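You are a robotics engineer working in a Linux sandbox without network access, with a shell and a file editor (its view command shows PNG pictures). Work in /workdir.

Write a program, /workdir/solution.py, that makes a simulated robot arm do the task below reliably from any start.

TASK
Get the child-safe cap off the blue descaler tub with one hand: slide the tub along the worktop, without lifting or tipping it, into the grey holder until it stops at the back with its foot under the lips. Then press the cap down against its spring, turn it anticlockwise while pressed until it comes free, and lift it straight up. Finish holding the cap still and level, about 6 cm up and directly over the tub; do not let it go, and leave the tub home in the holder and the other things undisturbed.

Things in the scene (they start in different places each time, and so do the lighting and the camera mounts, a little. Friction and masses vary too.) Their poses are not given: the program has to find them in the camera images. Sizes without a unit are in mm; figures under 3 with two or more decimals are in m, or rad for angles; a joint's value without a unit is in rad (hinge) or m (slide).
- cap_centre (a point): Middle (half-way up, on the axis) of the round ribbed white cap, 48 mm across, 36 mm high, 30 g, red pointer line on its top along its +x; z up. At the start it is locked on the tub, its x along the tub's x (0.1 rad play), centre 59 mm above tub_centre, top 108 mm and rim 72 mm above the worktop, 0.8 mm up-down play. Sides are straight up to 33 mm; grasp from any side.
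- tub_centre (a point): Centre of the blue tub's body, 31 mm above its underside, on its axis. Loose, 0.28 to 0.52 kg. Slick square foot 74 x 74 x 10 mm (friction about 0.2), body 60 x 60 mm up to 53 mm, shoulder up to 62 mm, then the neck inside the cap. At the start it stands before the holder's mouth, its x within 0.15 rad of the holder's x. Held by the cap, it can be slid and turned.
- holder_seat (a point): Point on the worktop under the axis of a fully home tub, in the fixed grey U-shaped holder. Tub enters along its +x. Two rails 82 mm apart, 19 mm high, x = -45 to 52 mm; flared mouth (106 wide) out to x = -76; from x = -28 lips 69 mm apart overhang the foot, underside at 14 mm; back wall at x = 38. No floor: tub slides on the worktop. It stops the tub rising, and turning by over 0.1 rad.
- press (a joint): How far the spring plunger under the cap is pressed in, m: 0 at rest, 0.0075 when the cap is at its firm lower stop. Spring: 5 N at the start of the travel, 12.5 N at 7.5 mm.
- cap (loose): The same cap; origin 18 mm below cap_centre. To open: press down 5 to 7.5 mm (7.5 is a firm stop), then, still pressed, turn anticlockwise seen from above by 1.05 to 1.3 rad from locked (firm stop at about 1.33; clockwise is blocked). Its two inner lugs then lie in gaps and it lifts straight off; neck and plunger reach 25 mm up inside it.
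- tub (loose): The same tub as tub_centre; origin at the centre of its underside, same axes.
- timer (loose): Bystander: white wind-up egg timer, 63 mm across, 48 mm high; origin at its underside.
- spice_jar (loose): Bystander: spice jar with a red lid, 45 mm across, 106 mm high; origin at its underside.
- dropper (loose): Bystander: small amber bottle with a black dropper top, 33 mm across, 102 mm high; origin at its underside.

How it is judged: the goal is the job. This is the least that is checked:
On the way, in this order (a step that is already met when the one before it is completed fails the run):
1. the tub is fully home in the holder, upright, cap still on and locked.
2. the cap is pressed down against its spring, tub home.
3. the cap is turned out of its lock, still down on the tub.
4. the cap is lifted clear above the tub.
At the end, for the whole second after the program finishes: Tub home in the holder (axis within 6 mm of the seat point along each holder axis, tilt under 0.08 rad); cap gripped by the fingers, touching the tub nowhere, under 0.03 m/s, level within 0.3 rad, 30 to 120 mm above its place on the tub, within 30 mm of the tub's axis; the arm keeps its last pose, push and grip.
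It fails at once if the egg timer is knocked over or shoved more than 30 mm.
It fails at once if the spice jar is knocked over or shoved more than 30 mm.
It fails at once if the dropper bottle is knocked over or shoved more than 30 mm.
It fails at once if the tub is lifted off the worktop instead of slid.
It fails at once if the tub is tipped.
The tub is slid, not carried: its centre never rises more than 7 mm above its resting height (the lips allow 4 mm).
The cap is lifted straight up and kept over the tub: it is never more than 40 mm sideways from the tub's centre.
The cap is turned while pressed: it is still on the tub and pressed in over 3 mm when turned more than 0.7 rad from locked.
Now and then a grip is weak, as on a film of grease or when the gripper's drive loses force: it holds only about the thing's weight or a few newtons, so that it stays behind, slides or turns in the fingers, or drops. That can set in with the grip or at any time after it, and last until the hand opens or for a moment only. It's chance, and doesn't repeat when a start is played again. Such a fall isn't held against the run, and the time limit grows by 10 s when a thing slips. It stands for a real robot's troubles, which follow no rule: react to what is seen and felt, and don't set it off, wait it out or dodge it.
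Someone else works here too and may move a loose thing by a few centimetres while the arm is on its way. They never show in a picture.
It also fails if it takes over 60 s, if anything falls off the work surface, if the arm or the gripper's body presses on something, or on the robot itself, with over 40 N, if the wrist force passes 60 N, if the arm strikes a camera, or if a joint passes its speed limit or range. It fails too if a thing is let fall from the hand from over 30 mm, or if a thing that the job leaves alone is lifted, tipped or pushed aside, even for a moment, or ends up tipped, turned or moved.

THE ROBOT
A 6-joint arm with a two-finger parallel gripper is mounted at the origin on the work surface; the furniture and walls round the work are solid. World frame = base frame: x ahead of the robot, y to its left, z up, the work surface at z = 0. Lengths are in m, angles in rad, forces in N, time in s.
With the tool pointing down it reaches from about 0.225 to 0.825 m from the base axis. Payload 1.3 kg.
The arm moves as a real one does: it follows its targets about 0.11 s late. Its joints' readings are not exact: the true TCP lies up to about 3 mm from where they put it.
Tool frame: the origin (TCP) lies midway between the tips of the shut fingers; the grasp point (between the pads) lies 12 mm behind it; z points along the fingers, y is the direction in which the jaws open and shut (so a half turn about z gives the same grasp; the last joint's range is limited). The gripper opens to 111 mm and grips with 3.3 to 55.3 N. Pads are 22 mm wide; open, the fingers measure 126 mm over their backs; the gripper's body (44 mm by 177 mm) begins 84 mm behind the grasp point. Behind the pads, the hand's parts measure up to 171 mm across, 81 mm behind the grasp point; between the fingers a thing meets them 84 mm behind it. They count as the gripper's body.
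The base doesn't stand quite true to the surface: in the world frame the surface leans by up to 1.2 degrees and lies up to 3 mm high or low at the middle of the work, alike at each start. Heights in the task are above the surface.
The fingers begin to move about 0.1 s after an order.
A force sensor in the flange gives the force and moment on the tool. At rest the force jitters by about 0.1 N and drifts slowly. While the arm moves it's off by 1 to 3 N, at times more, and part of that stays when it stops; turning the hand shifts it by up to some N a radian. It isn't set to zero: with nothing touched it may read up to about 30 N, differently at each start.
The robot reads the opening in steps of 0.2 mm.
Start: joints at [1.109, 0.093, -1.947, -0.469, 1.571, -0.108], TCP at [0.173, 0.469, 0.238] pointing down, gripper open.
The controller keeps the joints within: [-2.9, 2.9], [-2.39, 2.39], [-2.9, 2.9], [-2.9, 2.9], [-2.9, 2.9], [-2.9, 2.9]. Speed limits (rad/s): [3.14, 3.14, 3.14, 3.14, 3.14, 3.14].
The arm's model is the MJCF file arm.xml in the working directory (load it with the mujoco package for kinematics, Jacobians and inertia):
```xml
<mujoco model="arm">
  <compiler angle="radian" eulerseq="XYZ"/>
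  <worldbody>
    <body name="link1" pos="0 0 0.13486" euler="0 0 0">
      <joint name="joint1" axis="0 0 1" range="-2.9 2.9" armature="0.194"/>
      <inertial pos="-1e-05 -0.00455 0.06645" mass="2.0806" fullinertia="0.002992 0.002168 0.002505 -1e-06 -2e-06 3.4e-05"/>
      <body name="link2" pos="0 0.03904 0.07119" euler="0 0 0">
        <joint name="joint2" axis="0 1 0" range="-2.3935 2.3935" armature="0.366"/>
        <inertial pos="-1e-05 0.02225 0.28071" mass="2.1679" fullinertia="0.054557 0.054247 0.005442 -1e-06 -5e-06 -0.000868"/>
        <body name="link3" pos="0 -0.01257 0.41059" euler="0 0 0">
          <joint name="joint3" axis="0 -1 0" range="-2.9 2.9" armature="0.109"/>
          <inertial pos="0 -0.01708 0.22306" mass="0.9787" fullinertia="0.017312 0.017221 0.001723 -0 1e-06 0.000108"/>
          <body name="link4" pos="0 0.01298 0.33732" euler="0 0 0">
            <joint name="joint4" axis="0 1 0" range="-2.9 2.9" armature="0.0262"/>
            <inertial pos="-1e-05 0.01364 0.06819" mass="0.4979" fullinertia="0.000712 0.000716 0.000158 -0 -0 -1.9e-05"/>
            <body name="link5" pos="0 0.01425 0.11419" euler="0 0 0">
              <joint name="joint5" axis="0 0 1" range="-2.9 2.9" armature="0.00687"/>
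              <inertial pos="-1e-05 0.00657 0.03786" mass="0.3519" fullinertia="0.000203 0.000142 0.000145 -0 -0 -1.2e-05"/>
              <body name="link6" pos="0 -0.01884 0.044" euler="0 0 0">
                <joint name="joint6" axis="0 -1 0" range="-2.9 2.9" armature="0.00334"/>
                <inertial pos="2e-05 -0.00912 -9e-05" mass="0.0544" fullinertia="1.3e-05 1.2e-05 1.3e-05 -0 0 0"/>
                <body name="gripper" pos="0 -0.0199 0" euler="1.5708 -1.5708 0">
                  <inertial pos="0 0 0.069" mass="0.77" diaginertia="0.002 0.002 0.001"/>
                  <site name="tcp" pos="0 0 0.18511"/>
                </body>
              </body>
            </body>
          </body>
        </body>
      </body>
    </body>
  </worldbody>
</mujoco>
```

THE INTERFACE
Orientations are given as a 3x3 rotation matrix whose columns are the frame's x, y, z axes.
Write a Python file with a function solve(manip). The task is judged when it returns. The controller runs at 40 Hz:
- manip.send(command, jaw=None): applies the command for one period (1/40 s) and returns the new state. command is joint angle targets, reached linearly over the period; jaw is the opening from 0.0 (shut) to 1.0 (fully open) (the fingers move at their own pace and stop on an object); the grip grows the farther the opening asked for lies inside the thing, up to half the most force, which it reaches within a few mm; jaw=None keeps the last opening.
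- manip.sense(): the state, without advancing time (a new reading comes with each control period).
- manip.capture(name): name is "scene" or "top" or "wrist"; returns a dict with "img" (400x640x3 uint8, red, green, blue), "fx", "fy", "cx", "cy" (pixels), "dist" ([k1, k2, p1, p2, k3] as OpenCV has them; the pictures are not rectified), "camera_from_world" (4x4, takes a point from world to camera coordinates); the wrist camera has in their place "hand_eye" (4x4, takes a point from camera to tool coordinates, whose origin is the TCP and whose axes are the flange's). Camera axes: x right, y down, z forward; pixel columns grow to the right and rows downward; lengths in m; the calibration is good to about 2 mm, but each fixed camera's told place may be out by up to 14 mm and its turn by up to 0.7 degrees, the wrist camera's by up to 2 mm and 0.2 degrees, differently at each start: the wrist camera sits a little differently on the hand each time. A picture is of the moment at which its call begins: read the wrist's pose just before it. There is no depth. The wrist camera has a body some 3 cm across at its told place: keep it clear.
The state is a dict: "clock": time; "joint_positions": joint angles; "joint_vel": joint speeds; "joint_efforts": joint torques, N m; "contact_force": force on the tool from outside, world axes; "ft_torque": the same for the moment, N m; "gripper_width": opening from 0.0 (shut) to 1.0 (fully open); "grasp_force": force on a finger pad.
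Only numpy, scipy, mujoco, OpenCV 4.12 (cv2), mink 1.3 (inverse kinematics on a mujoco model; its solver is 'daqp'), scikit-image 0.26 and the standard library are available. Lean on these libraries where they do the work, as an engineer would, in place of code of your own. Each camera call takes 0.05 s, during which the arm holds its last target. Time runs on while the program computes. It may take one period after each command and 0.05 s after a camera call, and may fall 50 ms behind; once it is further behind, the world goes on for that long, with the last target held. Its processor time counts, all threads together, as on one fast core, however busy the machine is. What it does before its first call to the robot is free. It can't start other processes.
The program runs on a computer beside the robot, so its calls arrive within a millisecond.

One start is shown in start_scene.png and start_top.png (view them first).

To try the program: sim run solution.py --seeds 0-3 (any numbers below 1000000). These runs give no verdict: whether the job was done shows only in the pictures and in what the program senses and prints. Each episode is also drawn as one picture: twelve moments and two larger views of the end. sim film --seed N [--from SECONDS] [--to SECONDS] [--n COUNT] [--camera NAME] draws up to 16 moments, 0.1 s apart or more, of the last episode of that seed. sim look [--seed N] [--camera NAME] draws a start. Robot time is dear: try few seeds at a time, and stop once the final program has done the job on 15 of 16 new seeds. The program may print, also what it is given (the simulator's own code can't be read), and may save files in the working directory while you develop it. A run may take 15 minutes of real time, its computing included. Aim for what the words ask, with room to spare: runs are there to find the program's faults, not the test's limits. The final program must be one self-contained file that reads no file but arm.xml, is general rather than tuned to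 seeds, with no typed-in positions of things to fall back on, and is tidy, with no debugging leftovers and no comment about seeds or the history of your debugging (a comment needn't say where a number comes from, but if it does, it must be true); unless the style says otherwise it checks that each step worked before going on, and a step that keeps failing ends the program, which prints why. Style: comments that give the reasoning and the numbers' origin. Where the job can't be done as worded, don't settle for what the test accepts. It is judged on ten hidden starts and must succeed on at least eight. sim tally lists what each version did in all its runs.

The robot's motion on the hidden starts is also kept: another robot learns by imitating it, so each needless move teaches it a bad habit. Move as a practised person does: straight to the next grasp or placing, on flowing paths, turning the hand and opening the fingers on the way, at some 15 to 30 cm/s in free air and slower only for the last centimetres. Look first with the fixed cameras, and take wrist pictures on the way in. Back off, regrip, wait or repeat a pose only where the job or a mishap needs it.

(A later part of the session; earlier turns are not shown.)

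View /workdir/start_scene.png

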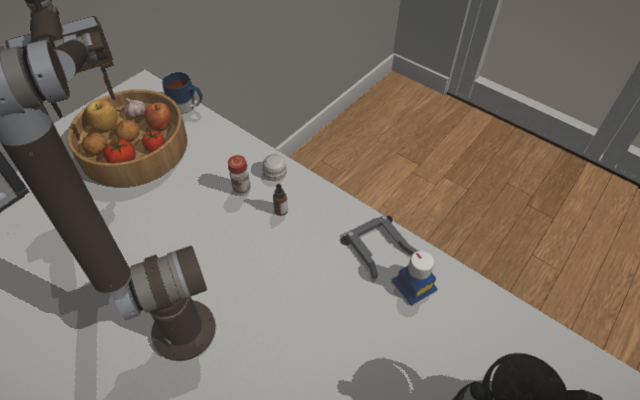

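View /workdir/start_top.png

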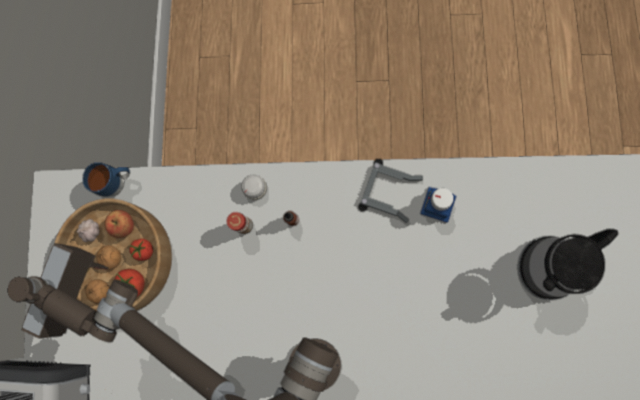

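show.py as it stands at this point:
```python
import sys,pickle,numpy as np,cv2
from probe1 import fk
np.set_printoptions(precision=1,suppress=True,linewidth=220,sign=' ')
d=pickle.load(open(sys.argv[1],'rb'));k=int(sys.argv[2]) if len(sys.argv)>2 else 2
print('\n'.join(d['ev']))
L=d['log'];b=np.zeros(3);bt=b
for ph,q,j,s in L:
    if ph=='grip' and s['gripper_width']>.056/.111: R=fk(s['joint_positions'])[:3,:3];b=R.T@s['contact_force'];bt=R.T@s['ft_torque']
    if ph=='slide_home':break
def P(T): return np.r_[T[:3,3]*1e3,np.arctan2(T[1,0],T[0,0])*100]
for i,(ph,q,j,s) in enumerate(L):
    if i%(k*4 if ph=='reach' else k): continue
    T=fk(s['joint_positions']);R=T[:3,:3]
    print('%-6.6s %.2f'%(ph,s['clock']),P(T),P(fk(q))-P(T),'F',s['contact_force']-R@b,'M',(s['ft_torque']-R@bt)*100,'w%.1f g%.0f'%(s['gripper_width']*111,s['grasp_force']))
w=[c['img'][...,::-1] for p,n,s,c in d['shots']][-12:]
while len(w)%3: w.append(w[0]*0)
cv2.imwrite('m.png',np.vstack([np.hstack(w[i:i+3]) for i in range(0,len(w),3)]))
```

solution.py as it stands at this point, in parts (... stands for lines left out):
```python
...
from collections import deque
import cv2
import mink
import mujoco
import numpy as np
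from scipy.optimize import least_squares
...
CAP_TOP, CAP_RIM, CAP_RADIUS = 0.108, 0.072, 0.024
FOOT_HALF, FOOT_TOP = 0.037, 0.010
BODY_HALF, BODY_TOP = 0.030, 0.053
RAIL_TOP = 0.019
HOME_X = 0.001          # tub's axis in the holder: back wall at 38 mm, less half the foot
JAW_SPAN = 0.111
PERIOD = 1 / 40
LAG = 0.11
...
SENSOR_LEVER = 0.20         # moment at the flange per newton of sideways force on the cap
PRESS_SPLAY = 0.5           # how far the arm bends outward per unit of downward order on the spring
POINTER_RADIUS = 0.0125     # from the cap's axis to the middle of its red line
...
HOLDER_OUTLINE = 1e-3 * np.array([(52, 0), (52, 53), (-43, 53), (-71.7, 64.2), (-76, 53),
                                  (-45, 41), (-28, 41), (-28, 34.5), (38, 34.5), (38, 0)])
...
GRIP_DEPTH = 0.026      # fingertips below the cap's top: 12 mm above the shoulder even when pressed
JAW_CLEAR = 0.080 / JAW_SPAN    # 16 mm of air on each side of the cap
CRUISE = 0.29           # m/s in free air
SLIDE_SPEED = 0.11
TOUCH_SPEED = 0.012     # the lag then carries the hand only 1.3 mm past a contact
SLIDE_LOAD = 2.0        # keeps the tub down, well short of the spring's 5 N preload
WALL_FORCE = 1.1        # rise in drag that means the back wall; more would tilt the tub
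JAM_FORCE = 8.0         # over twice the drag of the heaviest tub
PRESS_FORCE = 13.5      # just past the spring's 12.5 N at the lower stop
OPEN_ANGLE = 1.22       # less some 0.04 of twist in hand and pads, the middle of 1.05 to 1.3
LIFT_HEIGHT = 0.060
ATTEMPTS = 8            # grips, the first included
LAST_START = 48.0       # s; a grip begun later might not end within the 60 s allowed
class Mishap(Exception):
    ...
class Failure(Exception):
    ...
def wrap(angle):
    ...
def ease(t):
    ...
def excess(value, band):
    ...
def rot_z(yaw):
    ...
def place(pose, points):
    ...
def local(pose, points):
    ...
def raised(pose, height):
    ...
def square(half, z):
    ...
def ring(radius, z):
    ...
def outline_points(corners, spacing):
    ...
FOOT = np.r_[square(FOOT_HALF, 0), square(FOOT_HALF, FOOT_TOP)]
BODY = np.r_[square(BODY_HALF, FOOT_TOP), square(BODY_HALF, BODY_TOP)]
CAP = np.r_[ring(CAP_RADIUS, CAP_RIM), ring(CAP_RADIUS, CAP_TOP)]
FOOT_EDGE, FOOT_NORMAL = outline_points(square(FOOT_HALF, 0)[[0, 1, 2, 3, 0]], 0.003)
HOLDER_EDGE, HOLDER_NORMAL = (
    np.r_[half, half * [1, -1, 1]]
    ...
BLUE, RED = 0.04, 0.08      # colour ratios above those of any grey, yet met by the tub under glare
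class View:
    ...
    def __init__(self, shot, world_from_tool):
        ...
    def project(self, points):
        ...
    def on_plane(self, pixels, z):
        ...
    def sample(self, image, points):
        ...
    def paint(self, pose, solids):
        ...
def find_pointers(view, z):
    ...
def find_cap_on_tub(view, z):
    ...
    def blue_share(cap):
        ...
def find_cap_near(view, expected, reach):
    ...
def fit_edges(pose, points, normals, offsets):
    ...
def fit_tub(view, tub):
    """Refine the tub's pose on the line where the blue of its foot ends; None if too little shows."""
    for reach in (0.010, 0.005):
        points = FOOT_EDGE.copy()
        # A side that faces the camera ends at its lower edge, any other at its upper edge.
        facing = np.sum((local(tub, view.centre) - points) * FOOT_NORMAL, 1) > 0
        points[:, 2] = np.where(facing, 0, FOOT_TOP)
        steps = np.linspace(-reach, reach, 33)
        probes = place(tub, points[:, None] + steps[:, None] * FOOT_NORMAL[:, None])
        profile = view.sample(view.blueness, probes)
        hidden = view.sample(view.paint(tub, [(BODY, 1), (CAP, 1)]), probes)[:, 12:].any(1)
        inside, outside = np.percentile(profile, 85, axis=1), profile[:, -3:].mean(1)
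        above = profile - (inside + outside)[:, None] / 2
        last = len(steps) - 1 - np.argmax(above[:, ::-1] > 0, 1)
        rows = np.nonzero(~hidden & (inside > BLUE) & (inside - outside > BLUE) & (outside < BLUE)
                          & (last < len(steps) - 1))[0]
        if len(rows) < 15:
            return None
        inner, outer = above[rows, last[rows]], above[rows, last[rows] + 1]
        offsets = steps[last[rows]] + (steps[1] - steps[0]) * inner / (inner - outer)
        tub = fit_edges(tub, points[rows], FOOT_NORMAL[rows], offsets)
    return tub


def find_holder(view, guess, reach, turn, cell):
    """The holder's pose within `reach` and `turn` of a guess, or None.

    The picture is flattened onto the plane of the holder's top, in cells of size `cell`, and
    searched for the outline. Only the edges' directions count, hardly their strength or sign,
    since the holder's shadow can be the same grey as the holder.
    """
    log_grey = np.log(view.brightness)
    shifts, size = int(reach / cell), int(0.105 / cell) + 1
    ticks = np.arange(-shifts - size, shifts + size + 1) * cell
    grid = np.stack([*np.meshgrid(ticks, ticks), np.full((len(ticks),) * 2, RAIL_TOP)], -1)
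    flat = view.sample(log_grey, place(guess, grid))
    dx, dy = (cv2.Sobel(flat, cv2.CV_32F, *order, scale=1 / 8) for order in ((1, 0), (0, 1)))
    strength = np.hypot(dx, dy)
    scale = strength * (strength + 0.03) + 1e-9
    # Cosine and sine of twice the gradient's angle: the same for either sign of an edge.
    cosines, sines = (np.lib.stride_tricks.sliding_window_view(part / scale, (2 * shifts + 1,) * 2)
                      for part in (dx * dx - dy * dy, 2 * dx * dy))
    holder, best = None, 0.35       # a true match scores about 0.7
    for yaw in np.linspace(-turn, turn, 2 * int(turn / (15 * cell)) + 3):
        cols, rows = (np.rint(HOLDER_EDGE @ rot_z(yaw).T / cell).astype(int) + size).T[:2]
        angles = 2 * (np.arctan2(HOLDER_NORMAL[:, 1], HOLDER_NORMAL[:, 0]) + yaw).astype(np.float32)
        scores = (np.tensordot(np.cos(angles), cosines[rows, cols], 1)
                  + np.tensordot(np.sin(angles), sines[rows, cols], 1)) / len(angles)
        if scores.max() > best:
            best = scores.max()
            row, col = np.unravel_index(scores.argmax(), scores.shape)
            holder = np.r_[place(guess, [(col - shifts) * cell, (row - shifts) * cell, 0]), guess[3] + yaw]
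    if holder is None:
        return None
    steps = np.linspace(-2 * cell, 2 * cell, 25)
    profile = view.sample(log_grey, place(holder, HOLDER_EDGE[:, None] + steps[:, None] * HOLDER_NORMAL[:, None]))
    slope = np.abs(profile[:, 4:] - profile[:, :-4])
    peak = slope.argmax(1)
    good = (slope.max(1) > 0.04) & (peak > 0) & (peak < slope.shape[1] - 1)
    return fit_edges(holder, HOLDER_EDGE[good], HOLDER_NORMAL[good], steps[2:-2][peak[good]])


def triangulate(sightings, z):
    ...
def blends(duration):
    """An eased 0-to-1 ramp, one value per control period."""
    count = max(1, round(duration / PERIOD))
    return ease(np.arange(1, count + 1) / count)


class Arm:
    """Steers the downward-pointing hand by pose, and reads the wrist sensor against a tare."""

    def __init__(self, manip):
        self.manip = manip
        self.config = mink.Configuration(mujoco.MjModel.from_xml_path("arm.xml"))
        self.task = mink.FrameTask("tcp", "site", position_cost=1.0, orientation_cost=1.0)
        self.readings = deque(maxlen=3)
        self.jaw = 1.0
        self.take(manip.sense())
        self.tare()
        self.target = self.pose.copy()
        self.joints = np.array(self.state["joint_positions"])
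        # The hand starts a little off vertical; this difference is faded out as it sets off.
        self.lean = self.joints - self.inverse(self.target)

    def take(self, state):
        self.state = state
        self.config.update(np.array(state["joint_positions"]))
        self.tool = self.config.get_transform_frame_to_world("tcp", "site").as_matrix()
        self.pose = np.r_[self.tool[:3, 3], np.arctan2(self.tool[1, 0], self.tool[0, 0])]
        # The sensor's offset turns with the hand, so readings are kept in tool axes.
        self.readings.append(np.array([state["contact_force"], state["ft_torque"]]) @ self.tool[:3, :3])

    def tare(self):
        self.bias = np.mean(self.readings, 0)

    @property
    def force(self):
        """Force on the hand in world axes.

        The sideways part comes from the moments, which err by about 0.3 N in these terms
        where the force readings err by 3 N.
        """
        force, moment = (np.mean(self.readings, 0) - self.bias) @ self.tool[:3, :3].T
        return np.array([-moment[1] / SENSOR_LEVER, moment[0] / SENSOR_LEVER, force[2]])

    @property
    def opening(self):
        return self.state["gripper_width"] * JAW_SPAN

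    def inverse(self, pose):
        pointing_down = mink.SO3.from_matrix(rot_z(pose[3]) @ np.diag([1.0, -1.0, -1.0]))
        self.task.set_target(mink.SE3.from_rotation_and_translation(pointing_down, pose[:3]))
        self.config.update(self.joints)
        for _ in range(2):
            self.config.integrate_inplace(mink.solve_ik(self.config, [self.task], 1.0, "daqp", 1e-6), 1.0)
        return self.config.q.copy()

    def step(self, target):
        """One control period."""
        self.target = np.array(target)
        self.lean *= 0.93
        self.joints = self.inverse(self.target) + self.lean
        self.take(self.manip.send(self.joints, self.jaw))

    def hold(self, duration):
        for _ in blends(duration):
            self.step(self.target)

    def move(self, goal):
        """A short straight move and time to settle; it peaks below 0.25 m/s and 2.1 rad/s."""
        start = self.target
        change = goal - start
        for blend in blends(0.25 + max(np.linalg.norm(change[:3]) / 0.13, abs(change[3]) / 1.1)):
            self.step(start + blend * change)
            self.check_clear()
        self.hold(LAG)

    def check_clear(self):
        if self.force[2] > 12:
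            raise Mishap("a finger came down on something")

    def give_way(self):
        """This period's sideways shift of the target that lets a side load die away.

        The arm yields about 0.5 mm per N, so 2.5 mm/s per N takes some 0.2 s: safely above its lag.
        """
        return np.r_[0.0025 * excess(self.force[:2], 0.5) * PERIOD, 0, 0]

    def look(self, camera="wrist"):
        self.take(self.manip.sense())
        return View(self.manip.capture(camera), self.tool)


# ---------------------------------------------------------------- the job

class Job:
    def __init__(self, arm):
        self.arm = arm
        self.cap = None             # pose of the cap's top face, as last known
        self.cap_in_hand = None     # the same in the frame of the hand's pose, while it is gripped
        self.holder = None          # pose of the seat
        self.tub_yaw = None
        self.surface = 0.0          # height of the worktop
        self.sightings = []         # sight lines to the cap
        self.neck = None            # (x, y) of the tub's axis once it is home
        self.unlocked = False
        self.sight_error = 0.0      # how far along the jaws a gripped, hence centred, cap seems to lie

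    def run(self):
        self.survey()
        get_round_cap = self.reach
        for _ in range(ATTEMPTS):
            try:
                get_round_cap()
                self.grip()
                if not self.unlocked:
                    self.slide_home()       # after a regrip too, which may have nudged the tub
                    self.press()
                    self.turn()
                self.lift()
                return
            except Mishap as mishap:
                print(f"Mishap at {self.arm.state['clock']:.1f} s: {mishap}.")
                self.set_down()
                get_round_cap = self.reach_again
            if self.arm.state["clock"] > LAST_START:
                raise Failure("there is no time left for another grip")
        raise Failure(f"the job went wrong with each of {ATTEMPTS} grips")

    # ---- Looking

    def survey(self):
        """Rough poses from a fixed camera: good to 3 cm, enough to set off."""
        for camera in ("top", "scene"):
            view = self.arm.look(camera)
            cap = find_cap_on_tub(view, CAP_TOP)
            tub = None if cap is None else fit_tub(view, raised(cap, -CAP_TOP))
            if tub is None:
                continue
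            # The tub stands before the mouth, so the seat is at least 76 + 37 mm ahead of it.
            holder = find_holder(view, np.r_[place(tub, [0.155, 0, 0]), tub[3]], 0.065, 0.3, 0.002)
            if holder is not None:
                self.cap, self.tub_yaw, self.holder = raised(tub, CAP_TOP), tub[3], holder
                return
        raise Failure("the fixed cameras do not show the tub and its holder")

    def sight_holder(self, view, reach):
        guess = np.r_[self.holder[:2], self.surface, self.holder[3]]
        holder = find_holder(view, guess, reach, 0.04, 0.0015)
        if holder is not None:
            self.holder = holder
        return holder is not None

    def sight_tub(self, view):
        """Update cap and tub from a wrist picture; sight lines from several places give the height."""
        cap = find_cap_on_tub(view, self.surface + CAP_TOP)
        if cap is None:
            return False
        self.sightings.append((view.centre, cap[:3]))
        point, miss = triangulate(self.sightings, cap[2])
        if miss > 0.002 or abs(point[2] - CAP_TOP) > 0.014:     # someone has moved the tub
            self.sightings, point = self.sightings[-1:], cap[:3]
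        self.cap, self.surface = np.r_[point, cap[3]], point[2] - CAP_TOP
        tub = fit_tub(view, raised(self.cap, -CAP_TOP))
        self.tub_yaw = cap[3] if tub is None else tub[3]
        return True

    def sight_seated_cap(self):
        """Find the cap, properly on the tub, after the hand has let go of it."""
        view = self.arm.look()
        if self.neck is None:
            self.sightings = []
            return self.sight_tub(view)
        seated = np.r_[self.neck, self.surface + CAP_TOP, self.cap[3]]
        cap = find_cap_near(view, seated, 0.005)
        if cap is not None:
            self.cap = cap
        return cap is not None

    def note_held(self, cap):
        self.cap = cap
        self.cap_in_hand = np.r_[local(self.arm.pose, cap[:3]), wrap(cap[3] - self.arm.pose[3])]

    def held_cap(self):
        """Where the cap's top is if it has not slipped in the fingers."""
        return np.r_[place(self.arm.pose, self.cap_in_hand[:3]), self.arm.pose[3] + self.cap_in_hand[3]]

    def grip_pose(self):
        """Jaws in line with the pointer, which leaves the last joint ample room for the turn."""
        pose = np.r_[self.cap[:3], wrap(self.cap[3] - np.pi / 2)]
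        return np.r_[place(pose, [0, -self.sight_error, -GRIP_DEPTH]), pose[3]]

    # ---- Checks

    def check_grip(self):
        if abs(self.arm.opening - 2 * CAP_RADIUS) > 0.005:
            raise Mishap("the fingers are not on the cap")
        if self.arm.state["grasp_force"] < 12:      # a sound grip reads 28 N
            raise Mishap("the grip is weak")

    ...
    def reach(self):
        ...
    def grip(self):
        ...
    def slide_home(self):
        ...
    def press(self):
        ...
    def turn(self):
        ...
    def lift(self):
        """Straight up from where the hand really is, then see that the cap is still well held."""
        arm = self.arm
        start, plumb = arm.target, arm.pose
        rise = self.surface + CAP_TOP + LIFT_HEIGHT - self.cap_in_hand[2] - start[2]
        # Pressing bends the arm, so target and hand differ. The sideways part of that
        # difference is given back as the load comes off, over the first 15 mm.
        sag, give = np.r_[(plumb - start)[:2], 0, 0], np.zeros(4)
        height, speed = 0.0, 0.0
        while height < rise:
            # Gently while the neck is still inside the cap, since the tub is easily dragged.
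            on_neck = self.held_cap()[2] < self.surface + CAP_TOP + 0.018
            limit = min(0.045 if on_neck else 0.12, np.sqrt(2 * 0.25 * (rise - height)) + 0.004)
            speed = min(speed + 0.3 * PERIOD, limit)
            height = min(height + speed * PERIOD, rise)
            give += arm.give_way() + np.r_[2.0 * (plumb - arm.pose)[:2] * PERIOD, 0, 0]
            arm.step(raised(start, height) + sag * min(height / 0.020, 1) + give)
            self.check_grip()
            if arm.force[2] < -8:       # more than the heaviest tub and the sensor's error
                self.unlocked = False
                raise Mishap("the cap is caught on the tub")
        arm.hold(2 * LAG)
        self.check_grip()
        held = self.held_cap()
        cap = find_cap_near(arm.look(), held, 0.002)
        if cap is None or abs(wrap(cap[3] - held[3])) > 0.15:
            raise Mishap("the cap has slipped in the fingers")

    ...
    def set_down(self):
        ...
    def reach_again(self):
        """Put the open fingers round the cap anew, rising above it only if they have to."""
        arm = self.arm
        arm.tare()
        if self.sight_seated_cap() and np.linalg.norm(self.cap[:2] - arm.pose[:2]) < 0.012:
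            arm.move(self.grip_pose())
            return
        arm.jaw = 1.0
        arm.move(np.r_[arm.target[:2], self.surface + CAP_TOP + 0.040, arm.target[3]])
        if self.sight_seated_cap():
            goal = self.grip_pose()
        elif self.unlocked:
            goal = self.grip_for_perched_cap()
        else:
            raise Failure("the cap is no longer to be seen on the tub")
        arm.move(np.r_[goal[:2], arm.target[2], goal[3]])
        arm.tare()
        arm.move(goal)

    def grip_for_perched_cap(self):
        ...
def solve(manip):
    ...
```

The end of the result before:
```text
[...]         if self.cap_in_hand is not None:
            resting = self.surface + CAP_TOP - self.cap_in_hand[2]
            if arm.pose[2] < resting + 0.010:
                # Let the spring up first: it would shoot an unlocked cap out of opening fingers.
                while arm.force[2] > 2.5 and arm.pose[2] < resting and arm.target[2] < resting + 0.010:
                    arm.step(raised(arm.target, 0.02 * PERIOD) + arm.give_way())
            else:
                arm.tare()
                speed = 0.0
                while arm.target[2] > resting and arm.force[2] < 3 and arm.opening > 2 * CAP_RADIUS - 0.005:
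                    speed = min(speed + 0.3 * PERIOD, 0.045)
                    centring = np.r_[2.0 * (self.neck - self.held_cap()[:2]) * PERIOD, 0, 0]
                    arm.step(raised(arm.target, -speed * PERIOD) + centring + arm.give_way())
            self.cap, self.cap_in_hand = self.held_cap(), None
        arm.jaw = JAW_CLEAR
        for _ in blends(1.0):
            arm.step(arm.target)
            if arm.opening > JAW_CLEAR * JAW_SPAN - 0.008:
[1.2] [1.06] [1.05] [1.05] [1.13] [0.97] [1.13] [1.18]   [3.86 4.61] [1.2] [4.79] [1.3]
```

```bash
cd /workdir; cat > ed.py <<'E'
s=open('solution.py').read()
def rep(a,b):
    global s
    assert s.count(a)==1,(s.count(a),a); s=s.replace(a,b)
rep("held, 0.002)\n","held, 0.003)      # the pads' flex alone shifts it by 1.2 mm\n")
rep("over the first 15 mm.","over the first 20 mm.")
rep('''which err by about 0.3 N in these terms
        where the force readings err by 3 N.''','''which err by about 0.5 N in these terms
        where the force readings err by 3 N and more.''')
rep("seated, 0.005)","seated, 0.005 if self.unlocked else 0.010)")
rep('''        elif self.unlocked:
            goal = self.grip_for_perched_cap()
''','''        elif self.neck is not None:
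            goal, self.unlocked = self.grip_for_perched_cap(), True
''')
rep('''    # ---- Checks

''','')
rep('''    profile = view.sample(log_grey, place(holder, HOLDER_EDGE[:, None] + steps[:, None] * HOLDER_NORMAL[:, None]))
''','''    probes = place(holder, HOLDER_EDGE[:, None] + steps[:, None] * HOLDER_NORMAL[:, None])
    profile = view.sample(log_grey, probes)
''')
rep('''        return None
    steps = np.linspace(-2 * cell''','''        return None
    # Refine on the steepest change of brightness across each edge.
    steps = np.linspace(-2 * cell''')
open('solution.py','w').write(s)
E
python ed.py
mk(){ (echo; echo "PHASE,DELAY,WIDTH,SPOOF,DROP=$2"; cat fbase.txt) > f.txt; python mkdev.py f.txt; cp dev.py dev_$1.py; }
mk b "'turn',0.6,48.1,True,False"; mk c "'lift',1.3,48.15,False,False"
(sim run dev_b.py --seeds 206;  sim run dev_c.py --seeds 207) | grep -v ' run$'; python summ.py 2
```

View /workdir/m.png

```text
seed 206: ran (20.95 s)
  peaks (forces smoothed over 0.04 s; joint_speed as a share of its limit): {'wrist_N': 20.32, 'joint_speed': 0.54}
  printed:
    fault on 8.225
    Mishap at 10.8 s: the cap has slipped in the fingers.
    Done: the tub is home and the cap is held above it.
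    data/r_1799219851.272.pkl
seed 206 drawn, picture: /workdir/pics/film_24_206.png
seed 207: ran (16.3 s, 0.17 s of it while the program computed)
  peaks (forces smoothed over 0.04 s; joint_speed as a share of its limit): {'wrist_N': 18.65, 'joint_speed': 0.54}
  printed:
    Mishap at 4.7 s: the grip is weak.
    fault on 11.65
    Mishap at 11.9 s: the grip is weak.
    Stopped: the cap has fallen off the tub.
    data/r_1799219892.726.pkl
seed 207 drawn, picture: /workdir/pics/film_25_207.png
851.272 T19.6 grips2 surf4.5 moved6 /4 start [-122.6   -9. ] inhand [-0.1 -0.3] | slide dz [-1.1 -0. ] Fz [-1.9  5.2] Fs3.0 end [ 5.7  0.2] | press11.0 F20 | lift wander4.7 Fmin-2.3 Fs5.2 up60 dot [ 29.6   4.3]
892.726 T14.7 grips2 surf3.2 moved15 /6 start [-123.8    0.2] inhand [ 0.4  1.1] | slide dz [-3.  -0.1] Fz [-2.3  1.2] Fs2.7 end [ 3.2 -0.6] | press7.5 F19 | lift wander2.7 Fmin-2.1 Fs3.3 up62 dot [29.5 -2.5]
```

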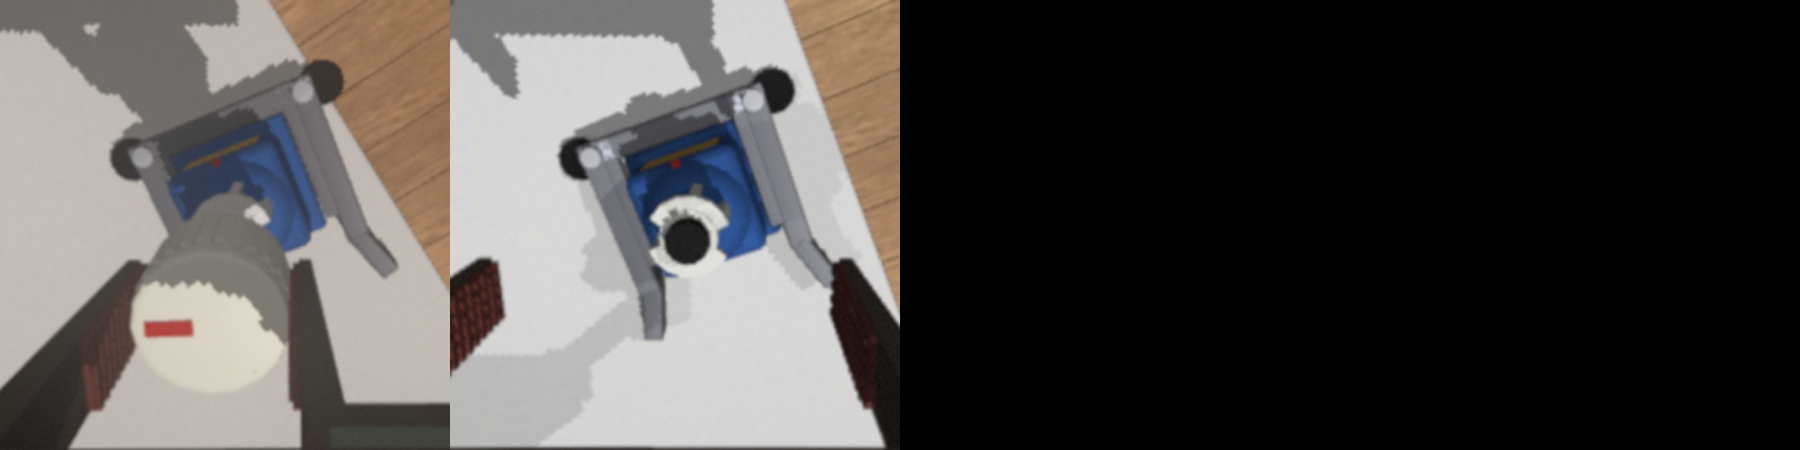

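```bash
cd /workdir; python show.py data/r_1799219851.272.pkl 4 | awk '($2>10.6 && $2<14) || /^grip.* t=|seated/';  python show.py data/r_1799219892.726.pkl 2 | awk '($2>11.5 && $2<14) || /^grip t=|seated/'; sim film --seed 207 --from 11.7 --to 13.9 --n 16 --camera wrist; cp $(ls -t pics/part*207*|head -1) m2.png
```

View /workdir/m2.png

```text
grip t=4.47 cap [ 432.5 -288.3  112.5 1513.7] tubyaw 1489.1 holder [ 446.5 -166.2    4.5 1383.7] inhand [  -0.1   -0.3   25.9 1565.7]
sight_seated_cap t=12.78 cap [ 442.4 -162.2  116.8 2557.1] tubyaw 1383.7 holder [ 446.5 -166.2    4.5 1383.7] inhand None
sight_seated_cap t=13.68 cap [ 442.4 -162.2  116.8 2557.1] tubyaw 1383.7 holder [ 446.5 -166.2    4.5 1383.7] inhand None
grip t=18.12 cap [ 444.3 -162.8  110.8 2603.9] tubyaw 1383.7 holder [ 446.5 -166.2    4.5 1383.7] inhand [   0.6   -0.8   25.2 1602.8]
lift   10.62 [ 445.8 -162.6  145.8  103.5] [-0.3  0.   0.8 -0. ] F [ 8.2 -7.6 -1. ] M [-26.5 -20.3 -45.3] w48.2 g2
lift   10.72 [ 445.5 -162.3  146.4  103.5] [ 0.1 -0.2  0.2 -0. ] F [ 8.  -8.  -1.1] M [-30.7 -20.4 -46.5] w48.2 g2
set_do 10.88 [ 445.3 -162.3  146.3  103.5] [ 0.1 -0.2  0.2 -0. ] F [ 8.2 -8.2 -1.3] M [-31.8 -21.4 -47.1] w48.2 g2
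set_do 10.97 [ 445.3 -162.3  146.3  103.5] [ 0.  -0.1  0.1 -0. ] F [ 8.5 -8.1 -1.2] M [-31.9 -21.3 -47.1] w48.2 g2
set_do 11.07 [ 445.3 -162.3  146.3  103.5] [ 0. -0.  0. -0.] F [ 8.2 -7.8 -1.3] M [-30.3 -20.  -47.3] w48.2 g2
set_do 11.18 [ 445.3 -162.3  146.3  103.5] [-0.2  0.2 -1.9  0. ] F [ 8.5 -7.7 -1.3] M [-30.3 -21.5 -45.2] w48.2 g2
set_do 11.28 [ 446.5 -162.8  147.1  103.5] [-1.6  1.  -7.1  0. ] F [ 8.  -7.8 -1. ] M [-27.6 -20.2 -46.4] w48.2 g2
set_do 11.38 [ 448.4 -163.9  146.9  103.4] [ -4.2   2.5 -11.3   0. ] F [ 9.  -7.6  0.1] M [-24.1 -24.2 -43.2] w48.2 g2
set_do 11.47 [ 446.  -162.4  139.9  103.4] [-2.4  1.4 -8.8  0. ] F [ 8.1 -7.7 -0.4] M [-23.6 -21.8 -51.2] w48.2 g2
set_do 11.57 [ 444.9 -161.6  133.9  103.5] [-1.5  0.8 -7.4 -0. ] F [ 8.2 -7.4 -0.7] M [-26.8 -23.5 -48.5] w48.2 g2
set_do 11.68 [ 444.  -161.1  128.2  103.5] [-0.8  0.3 -6.2 -0. ] F [ 8.  -7.3 -0. ] M [-25.2 -23.2 -47.8] w48.2 g2
set_do 11.78 [ 443.7 -160.9  123.1  103.5] [-0.4  0.1 -5.5 -0. ] F [ 8.9 -8.  -0.6] M [-26.5 -22.9 -47.2] w48.2 g2
set_do 11.88 [ 443.6 -160.9  118.2  103.5] [-0.2 -0.  -5.1 -0. ] F [ 8.5 -7.4 -0.4] M [-23.7 -24.9 -47.5] w48.2 g2
set_do 11.97 [ 443.6 -160.9  113.5  103.5] [-0.  -0.1 -4.9 -0. ] F [ 8.3 -7.7 -0.4] M [-25.8 -23.2 -46.9] w48.2 g2
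set_do 12.07 [ 443.7 -160.9  108.9  103.5] [-0.  -0.1 -4.8 -0. ] F [ 8.  -8.3 -0.3] M [-23.1 -22.  -44.9] w48.2 g2
set_do 12.18 [ 443.8 -161.   104.4  103.5] [ 0.  -0.1 -4.8 -0. ] F [ 8.5 -7.7  0.1] M [-23.3 -23.9 -47.9] w48.2 g2
set_do 12.28 [ 443.9 -161.    99.9  103.5] [-0.  -0.1 -4.8 -0. ] F [ 7.9 -7.3 -0.1] M [-22.4 -20.6 -47.4] w48.2 g2
set_do 12.38 [ 444.  -161.1   95.3  103.5] [-0.  -0.1 -4.8 -0. ] F [ 8.4 -8.  -0.1] M [-24.1 -23.3 -47. ] w48.2 g2
set_do 12.47 [ 444.  -161.1   90.8  103.5] [-0.  -0.1 -4.8 -0. ] F [ 8.4 -7.5 -0.2] M [-25.5 -22.1 -45.6] w48.2 g2
set_do 12.57 [ 443.7 -161.1   86.8  103.5] [ 0.3 -0.2 -0.8 -0. ] F [ 8.3 -8.2 -0.9] M [-25.5 -24.1 -45. ] w48.2 g2
set_do 12.68 [ 444.3 -161.1   86.4  103.5] [-0.3 -0.1 -0.3 -0. ] F [ 7.7 -7.5 -0.1] M [-25.3 -21.5 -46.9] w58.0 g0
set_do 12.78 [ 444.3 -161.2   86.3  103.5] [-0.3 -0.  -0.2 -0. ] F [ 8.1 -7.6  0.1] M [-26.  -22.  -46.4] w73.1 g0
reach_ 12.93 [ 444.3 -161.2   86.3  103.5] [-0.3  0.   1.  -0. ] F [ 8.  -7.1 -0.1] M [-24.7 -22.7 -46.3] w79.8 g0
reach_ 13.03 [ 443.9 -161.    86.1  103.5] [ 0.1 -0.2  8.1 -0. ] F [ 8.3 -8.   0.3] M [-24.9 -27.2 -43. ] w89.7 g0
reach_ 13.12 [ 439.8 -158.9   88.1  103.5] [ 4.2 -2.3 19.  -0. ] F [ 8.7 -7.5 -1.3] M [-21.7 -20.6 -48.7] w104.9 g0
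reach_ 13.22 [ 440.  -159.1  100.5  103.5] [ 4.  -2.1 23.  -0. ] F [ 9.3 -7.9 -0.3] M [-26.6 -23.1 -46. ] w110.2 g0
reach_ 13.32 [ 440.5 -159.4  116.1  103.5] [ 3.5 -1.8 22.4 -0. ] F [ 7.8 -7.9  0.7] M [-29.9 -21.9 -45.4] w110.9 g0
reach_ 13.43 [ 441.1 -159.6  131.2  103.5] [ 2.9 -1.6 17.5 -0. ] F [ 8.7 -6.7  0.2] M [-29.3 -22.  -45.4] w111.0 g0
reach_ 13.53 [ 441.4 -159.7  141.7  103.5] [ 2.6 -1.5 10.7 -0. ] F [ 9.  -7.1  0.4] M [-25.5 -23.5 -44.8] w111.0 g0
reach_ 13.62 [ 441.8 -159.9  147.   103.5] [ 2.2 -1.3  5.5 -0. ] F [ 7.9 -7.4 -0.8] M [-26.8 -22.1 -45.9] w111.0 g0
grip_f 13.82 [ 442.9 -160.5  150.4  103.5] [ 1.1 -0.7  2.1 -0.1] F [ 8.6 -7.4 -0.9] M [-28.6 -22.3 -47.9] w111.0 g0
grip_f 13.93 [ 443.4 -160.8  151.3  103.4] [ 0.6 -0.4  1.2 -1.3] F [ 8.2 -7.9 -0.9] M [-32.  -23.1 -46.8] w111.0 g0
grip t=4.42 cap [ 420.2 -272.6  111.2 1458.4] tubyaw 1452.2 holder [ 427.7 -149.     3.2 1509.6] inhand [   0.4    1.1   25.8 1571.6]
sight_seated_cap t=5.20 cap [ 420.4 -269.8  111.2 1467.5] tubyaw 1460.8 holder [ 427.7 -149.     3.2 1509.6] inhand None
grip t=5.95 cap [ 420.4 -269.3  111.2 1445. ] tubyaw 1460.8 holder [ 427.5 -149.     3.2 1513.6] inhand [   1.3    1.2   27.4 1547. ]
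sight_seated_cap t=13.80 cap [ 426.3 -144.9  115.4 2705.6] tubyaw 1513.6 holder [ 427.5 -149.     3.2 1513.6] inhand None
sight_seated_cap t=14.72 cap [ 426.3 -144.9  115.4 2705.6] tubyaw 1513.6 holder [ 427.5 -149.     3.2 1513.6] inhand None
lift   11.53 [ 429.5 -148.1  110.5  118.1] [ 0.2 -0.8  8.6  0.1] F [-5.  -0.4 -0.5] M [-0.3 11.  -2.5] w47.7 g28
lift   11.57 [ 429.3 -148.1  114.1  118.1] [ 0.2 -0.6 10.1  0. ] F [-6.5 -0.4 -0.7] M [-0.9 13.1 -2.9] w47.7 g28
lift   11.62 [ 429.3 -148.   118.5  118.2] [ 0.1 -0.6 10.7  0. ] F [-5.  -0.3  0.6] M [-1.6 12.6 -1.8] w47.7 g28
lift   11.68 [ 429.3 -148.1  123.4  118.2] [-0.1 -0.4 10.1  0. ] F [-6.5 -0.7 -1. ] M [ 0.1 14.6 -3.9] w47.7 g28
lift   11.72 [ 429.4 -148.1  128.3  118.2] [-0.3 -0.3  8.8  0. ] F [-5.8  0.5 -0.9] M [ 0.5 12.1 -2.8] w47.7 g28
lift   11.78 [ 429.3 -148.1  132.7  118.2] [-0.4 -0.1  7.3  0. ] F [-4.3 -0.1 -0.9] M [ 2.8 10.2 -2.4] w47.7 g28
lift   11.82 [ 429.2 -148.   136.4  118.2] [-0.4 -0.1  5.8  0. ] F [-5.  -0.4 -1.1] M [-0.1 13.6 -3.1] w47.7 g28
lift   11.88 [ 429.  -148.   139.4  118.2] [-0.3  0.   4.2  0. ] F [-5.3  0.5 -0.6] M [ 0.3 12.3 -3.8] w47.9 g9
set_do 11.93 [ 428.9 -148.   141.6  118.2] [-0.1  0.   0.4  0. ] F [-5.4  0.6 -0.5] M [ 1.3 13.8 -2.2] w48.0 g0
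set_do 11.97 [ 429.2 -148.1  142.7  118.2] [-0.3  0.1 -0.7  0. ] F [-5.2  0.2 -0.3] M [ 0.2 10.4 -2.6] w48.2 g0
set_do 12.03 [ 428.9 -148.1  142.4  118.1] [ 0.1  0.  -0.1  0. ] F [-5.3 -0.1 -0.5] M [-0.2  9.5 -4.1] w48.2 g0
set_do 12.07 [ 428.7 -147.8  142.2  118.2] [ 0.2 -0.2  0.1  0. ] F [-5.1 -0.  -1. ] M [ 2.8 11.3 -4. ] w48.2 g0
set_do 12.12 [ 428.8 -148.   142.4  118.2] [ 0.   0.1 -0.1  0. ] F [-5.1  0.  -0.2] M [ 1.8 11.5 -4.1] w48.2 g0
set_do 12.18 [ 428.6 -147.9  142.2  118.2] [ 0.1  0.1 -0.5  0. ] F [-5.1 -0.1 -0.5] M [ 1.4 12.5 -3.1] w48.2 g0
set_do 12.22 [ 428.7 -148.   142.3  118.2] [ 0.   0.3 -1.9  0. ] F [-5.2 -0.1 -0.3] M [ 0.3 12.7 -2.4] w48.2 g0
set_do 12.28 [ 428.8 -148.   142.3  118.2] [-0.1  0.4 -4.   0. ] F [-5.  -0.1 -0.2] M [ 0.6 10.9 -4.3] w48.2 g0
set_do 12.32 [ 429.3 -148.   142.6  118.2] [-0.7  0.6 -6.5 -0. ] F [-5.7  0.4 -0.9] M [ 4.1 15.  -2.8] w48.2 g0
set_do 12.38 [ 431.6 -148.8  143.6  118.3] [-3.1  1.5 -9.7 -0.1] F [-4.9  0.   0.1] M [-0.8 10.2 -1. ] w48.2 g0
set_do 12.43 [ 432.3 -149.2  142.4  118.3] [ -4.2   2.1 -10.8  -0.1] F [-5.3  0.4  0.2] M [-1.2 10.  -5.5] w48.2 g0
set_do 12.47 [ 431.2 -148.5  139.   118.3] [-3.5  1.6 -9.6 -0.1] F [-5.4 -0.  -1. ] M [ 2.1 14.5 -3.5] w48.2 g0
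set_do 12.53 [ 430.1 -147.9  135.6  118.2] [-2.7  1.2 -8.5 -0.1] F [-5.5  0.8 -0.6] M [ 0.1 15.7 -3.2] w48.2 g0
set_do 12.57 [ 429.5 -147.6  132.7  118.2] [-2.2  1.  -7.8 -0.1] F [-6.  -0.1 -0.4] M [-0.3 13.4 -2.8] w48.2 g0
set_do 12.62 [ 428.8 -147.3  129.7  118.2] [-1.7  0.8 -7.1 -0.1] F [-5.2 -0.5 -0.1] M [-1.7 14.7 -2.4] w48.2 g0
set_do 12.68 [ 428.3 -147.   126.8  118.2] [-1.2  0.5 -6.5 -0. ] F [-5.8 -0.5  0.9] M [-2.3 13.8 -1. ] w48.2 g0
set_do 12.72 [ 427.9 -146.8  124.1  118.2] [-0.9  0.4 -6.  -0. ] F [-5.3 -0.7  0.3] M [-1.9 13.8 -2.6] w48.2 g0
set_do 12.78 [ 427.7 -146.7  121.5  118.2] [-0.6  0.3 -5.7 -0. ] F [-5.4 -0.5  0.5] M [-0.6 13.  -1.9] w48.2 g0
set_do 12.82 [ 427.6 -146.6  119.   118.2] [-0.4  0.2 -5.4 -0. ] F [-6.   0.1 -0.6] M [ 1.9 13.2 -3.3] w48.2 g0
set_do 12.88 [ 427.5 -146.6  116.6  118.2] [-0.2  0.1 -5.2 -0. ] F [-6.4 -0.2 -1. ] M [-0.9 13.3 -4.3] w48.2 g0
set_do 12.93 [ 427.4 -146.6  114.2  118.2] [-0.1  0.1 -5.1 -0. ] F [-5.9  0.2 -0.1] M [-0.3 12.3 -3.3] w48.2 g0
set_do 12.97 [ 427.4 -146.6  111.8  118.2] [-0.1  0.1 -5.  -0. ] F [-5.5  0.2 -0.6] M [-0.2 14.7 -3.1] w48.2 g0
set_do 13.03 [ 427.5 -146.6  109.5  118.2] [-0.   0.  -4.9 -0. ] F [-5.5 -0.5  0.2] M [-2.9 15.3 -3.2] w48.2 g0
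set_do 13.07 [ 427.5 -146.6  107.2  118.2] [ 0.   0.  -4.9 -0. ] F [-5.2  0.  -1. ] M [-0.4 12.5 -3.3] w48.2 g0
set_do 13.12 [ 427.6 -146.6  104.9  118.2] [ 0.   0.  -4.8 -0. ] F [-4.7  0.1 -0.7] M [-1.  12.5 -2.3] w48.2 g0
set_do 13.18 [ 427.6 -146.6  102.6  118.2] [ 0.   0.  -4.8 -0. ] F [-5.3 -0.2 -0.4] M [ 0.2 13.4 -1.9] w48.2 g0
set_do 13.22 [ 427.7 -146.6  100.4  118.2] [ 0.   0.  -4.8 -0. ] F [-4.9 -0.6 -0.6] M [-1.3 12.7 -1.6] w48.2 g0
set_do 13.28 [ 427.7 -146.6   98.1  118.2] [ 0.   0.  -4.8 -0. ] F [-5.1 -0.5  0.5] M [-0.  12.8 -3.6] w48.2 g0
set_do 13.32 [ 427.8 -146.6   95.9  118.2] [ 0.   0.  -4.8 -0. ] F [-5.6  0.1 -0.1] M [-1.9 13.9 -2.8] w48.2 g0
set_do 13.38 [ 427.8 -146.6   93.6  118.2] [ 0.   0.  -4.8 -0. ] F [-5.7  0.  -0.4] M [-0.6 12.  -2.3] w48.2 g0
set_do 13.43 [ 427.9 -146.6   91.4  118.2] [ 0.   0.  -4.8 -0. ] F [-5.5 -0.6 -0.3] M [-0.3 11.  -3.3] w48.2 g0
set_do 13.47 [ 427.9 -146.7   89.1  118.2] [ 0.   0.  -4.8 -0. ] F [-6.1 -0.6 -0.2] M [-0.2 12.5 -4.5] w48.2 g0
set_do 13.53 [ 427.9 -146.7   86.9  118.2] [-0.   0.  -3.6  0. ] F [-5.7 -0.1 -0.4] M [ 0.1 11.7 -1.4] w48.2 g0
set_do 13.57 [ 427.7 -146.6   84.7  118.2] [ 0.2 -0.1 -1.5  0. ] F [-6.  -0.2 -0.4] M [-1.5 15.1 -3. ] w48.2 g0
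set_do 13.62 [ 427.5 -146.5   83.5  118.2] [ 0.4 -0.2 -0.3  0. ] F [-5.3 -0.2 -0.2] M [-1.3 14.1 -1.9] w49.3 g0
set_do 13.68 [ 427.8 -146.6   83.4  118.2] [ 0.1 -0.  -0.1  0. ] F [-5.4 -0.3  0.5] M [-2.1 13.6 -2.9] w54.5 g0
set_do 13.72 [ 428.  -146.7   83.4  118.2] [-0.1  0.1 -0.1  0. ] F [-5.4 -0.4  0. ] M [-0.2 12.7 -2.5] w61.5 g0
set_do 13.78 [ 428.  -146.7   83.3  118.2] [-0.1  0.  -0.1 -0. ] F [-5.3 -0.2  0.3] M [-1.9 13.9 -2.7] w69.2 g0
reach_ 13.88 [ 428.1 -146.7   83.4  118.2] [-0.2  0.1 -0.1 -0. ] F [-5.2 -0.4  0.1] M [-1.1 14.  -2.7] w78.6 g0
reach_ 13.93 [ 428.  -146.8   83.3  118.2] [-0.1  0.1  0.4  0. ] F [-5.5 -0.3 -0.2] M [-0.8 13.2 -0.8] w79.5 g0
reach_ 13.97 [ 428.1 -146.7   83.4  118.2] [-0.2  0.1  2.1 -0. ] F [-5.4 -0.4  0.1] M [-1.5 13.1 -2.5] w80.9 g0
picture: /workdir/pics/part_2_207.png
```

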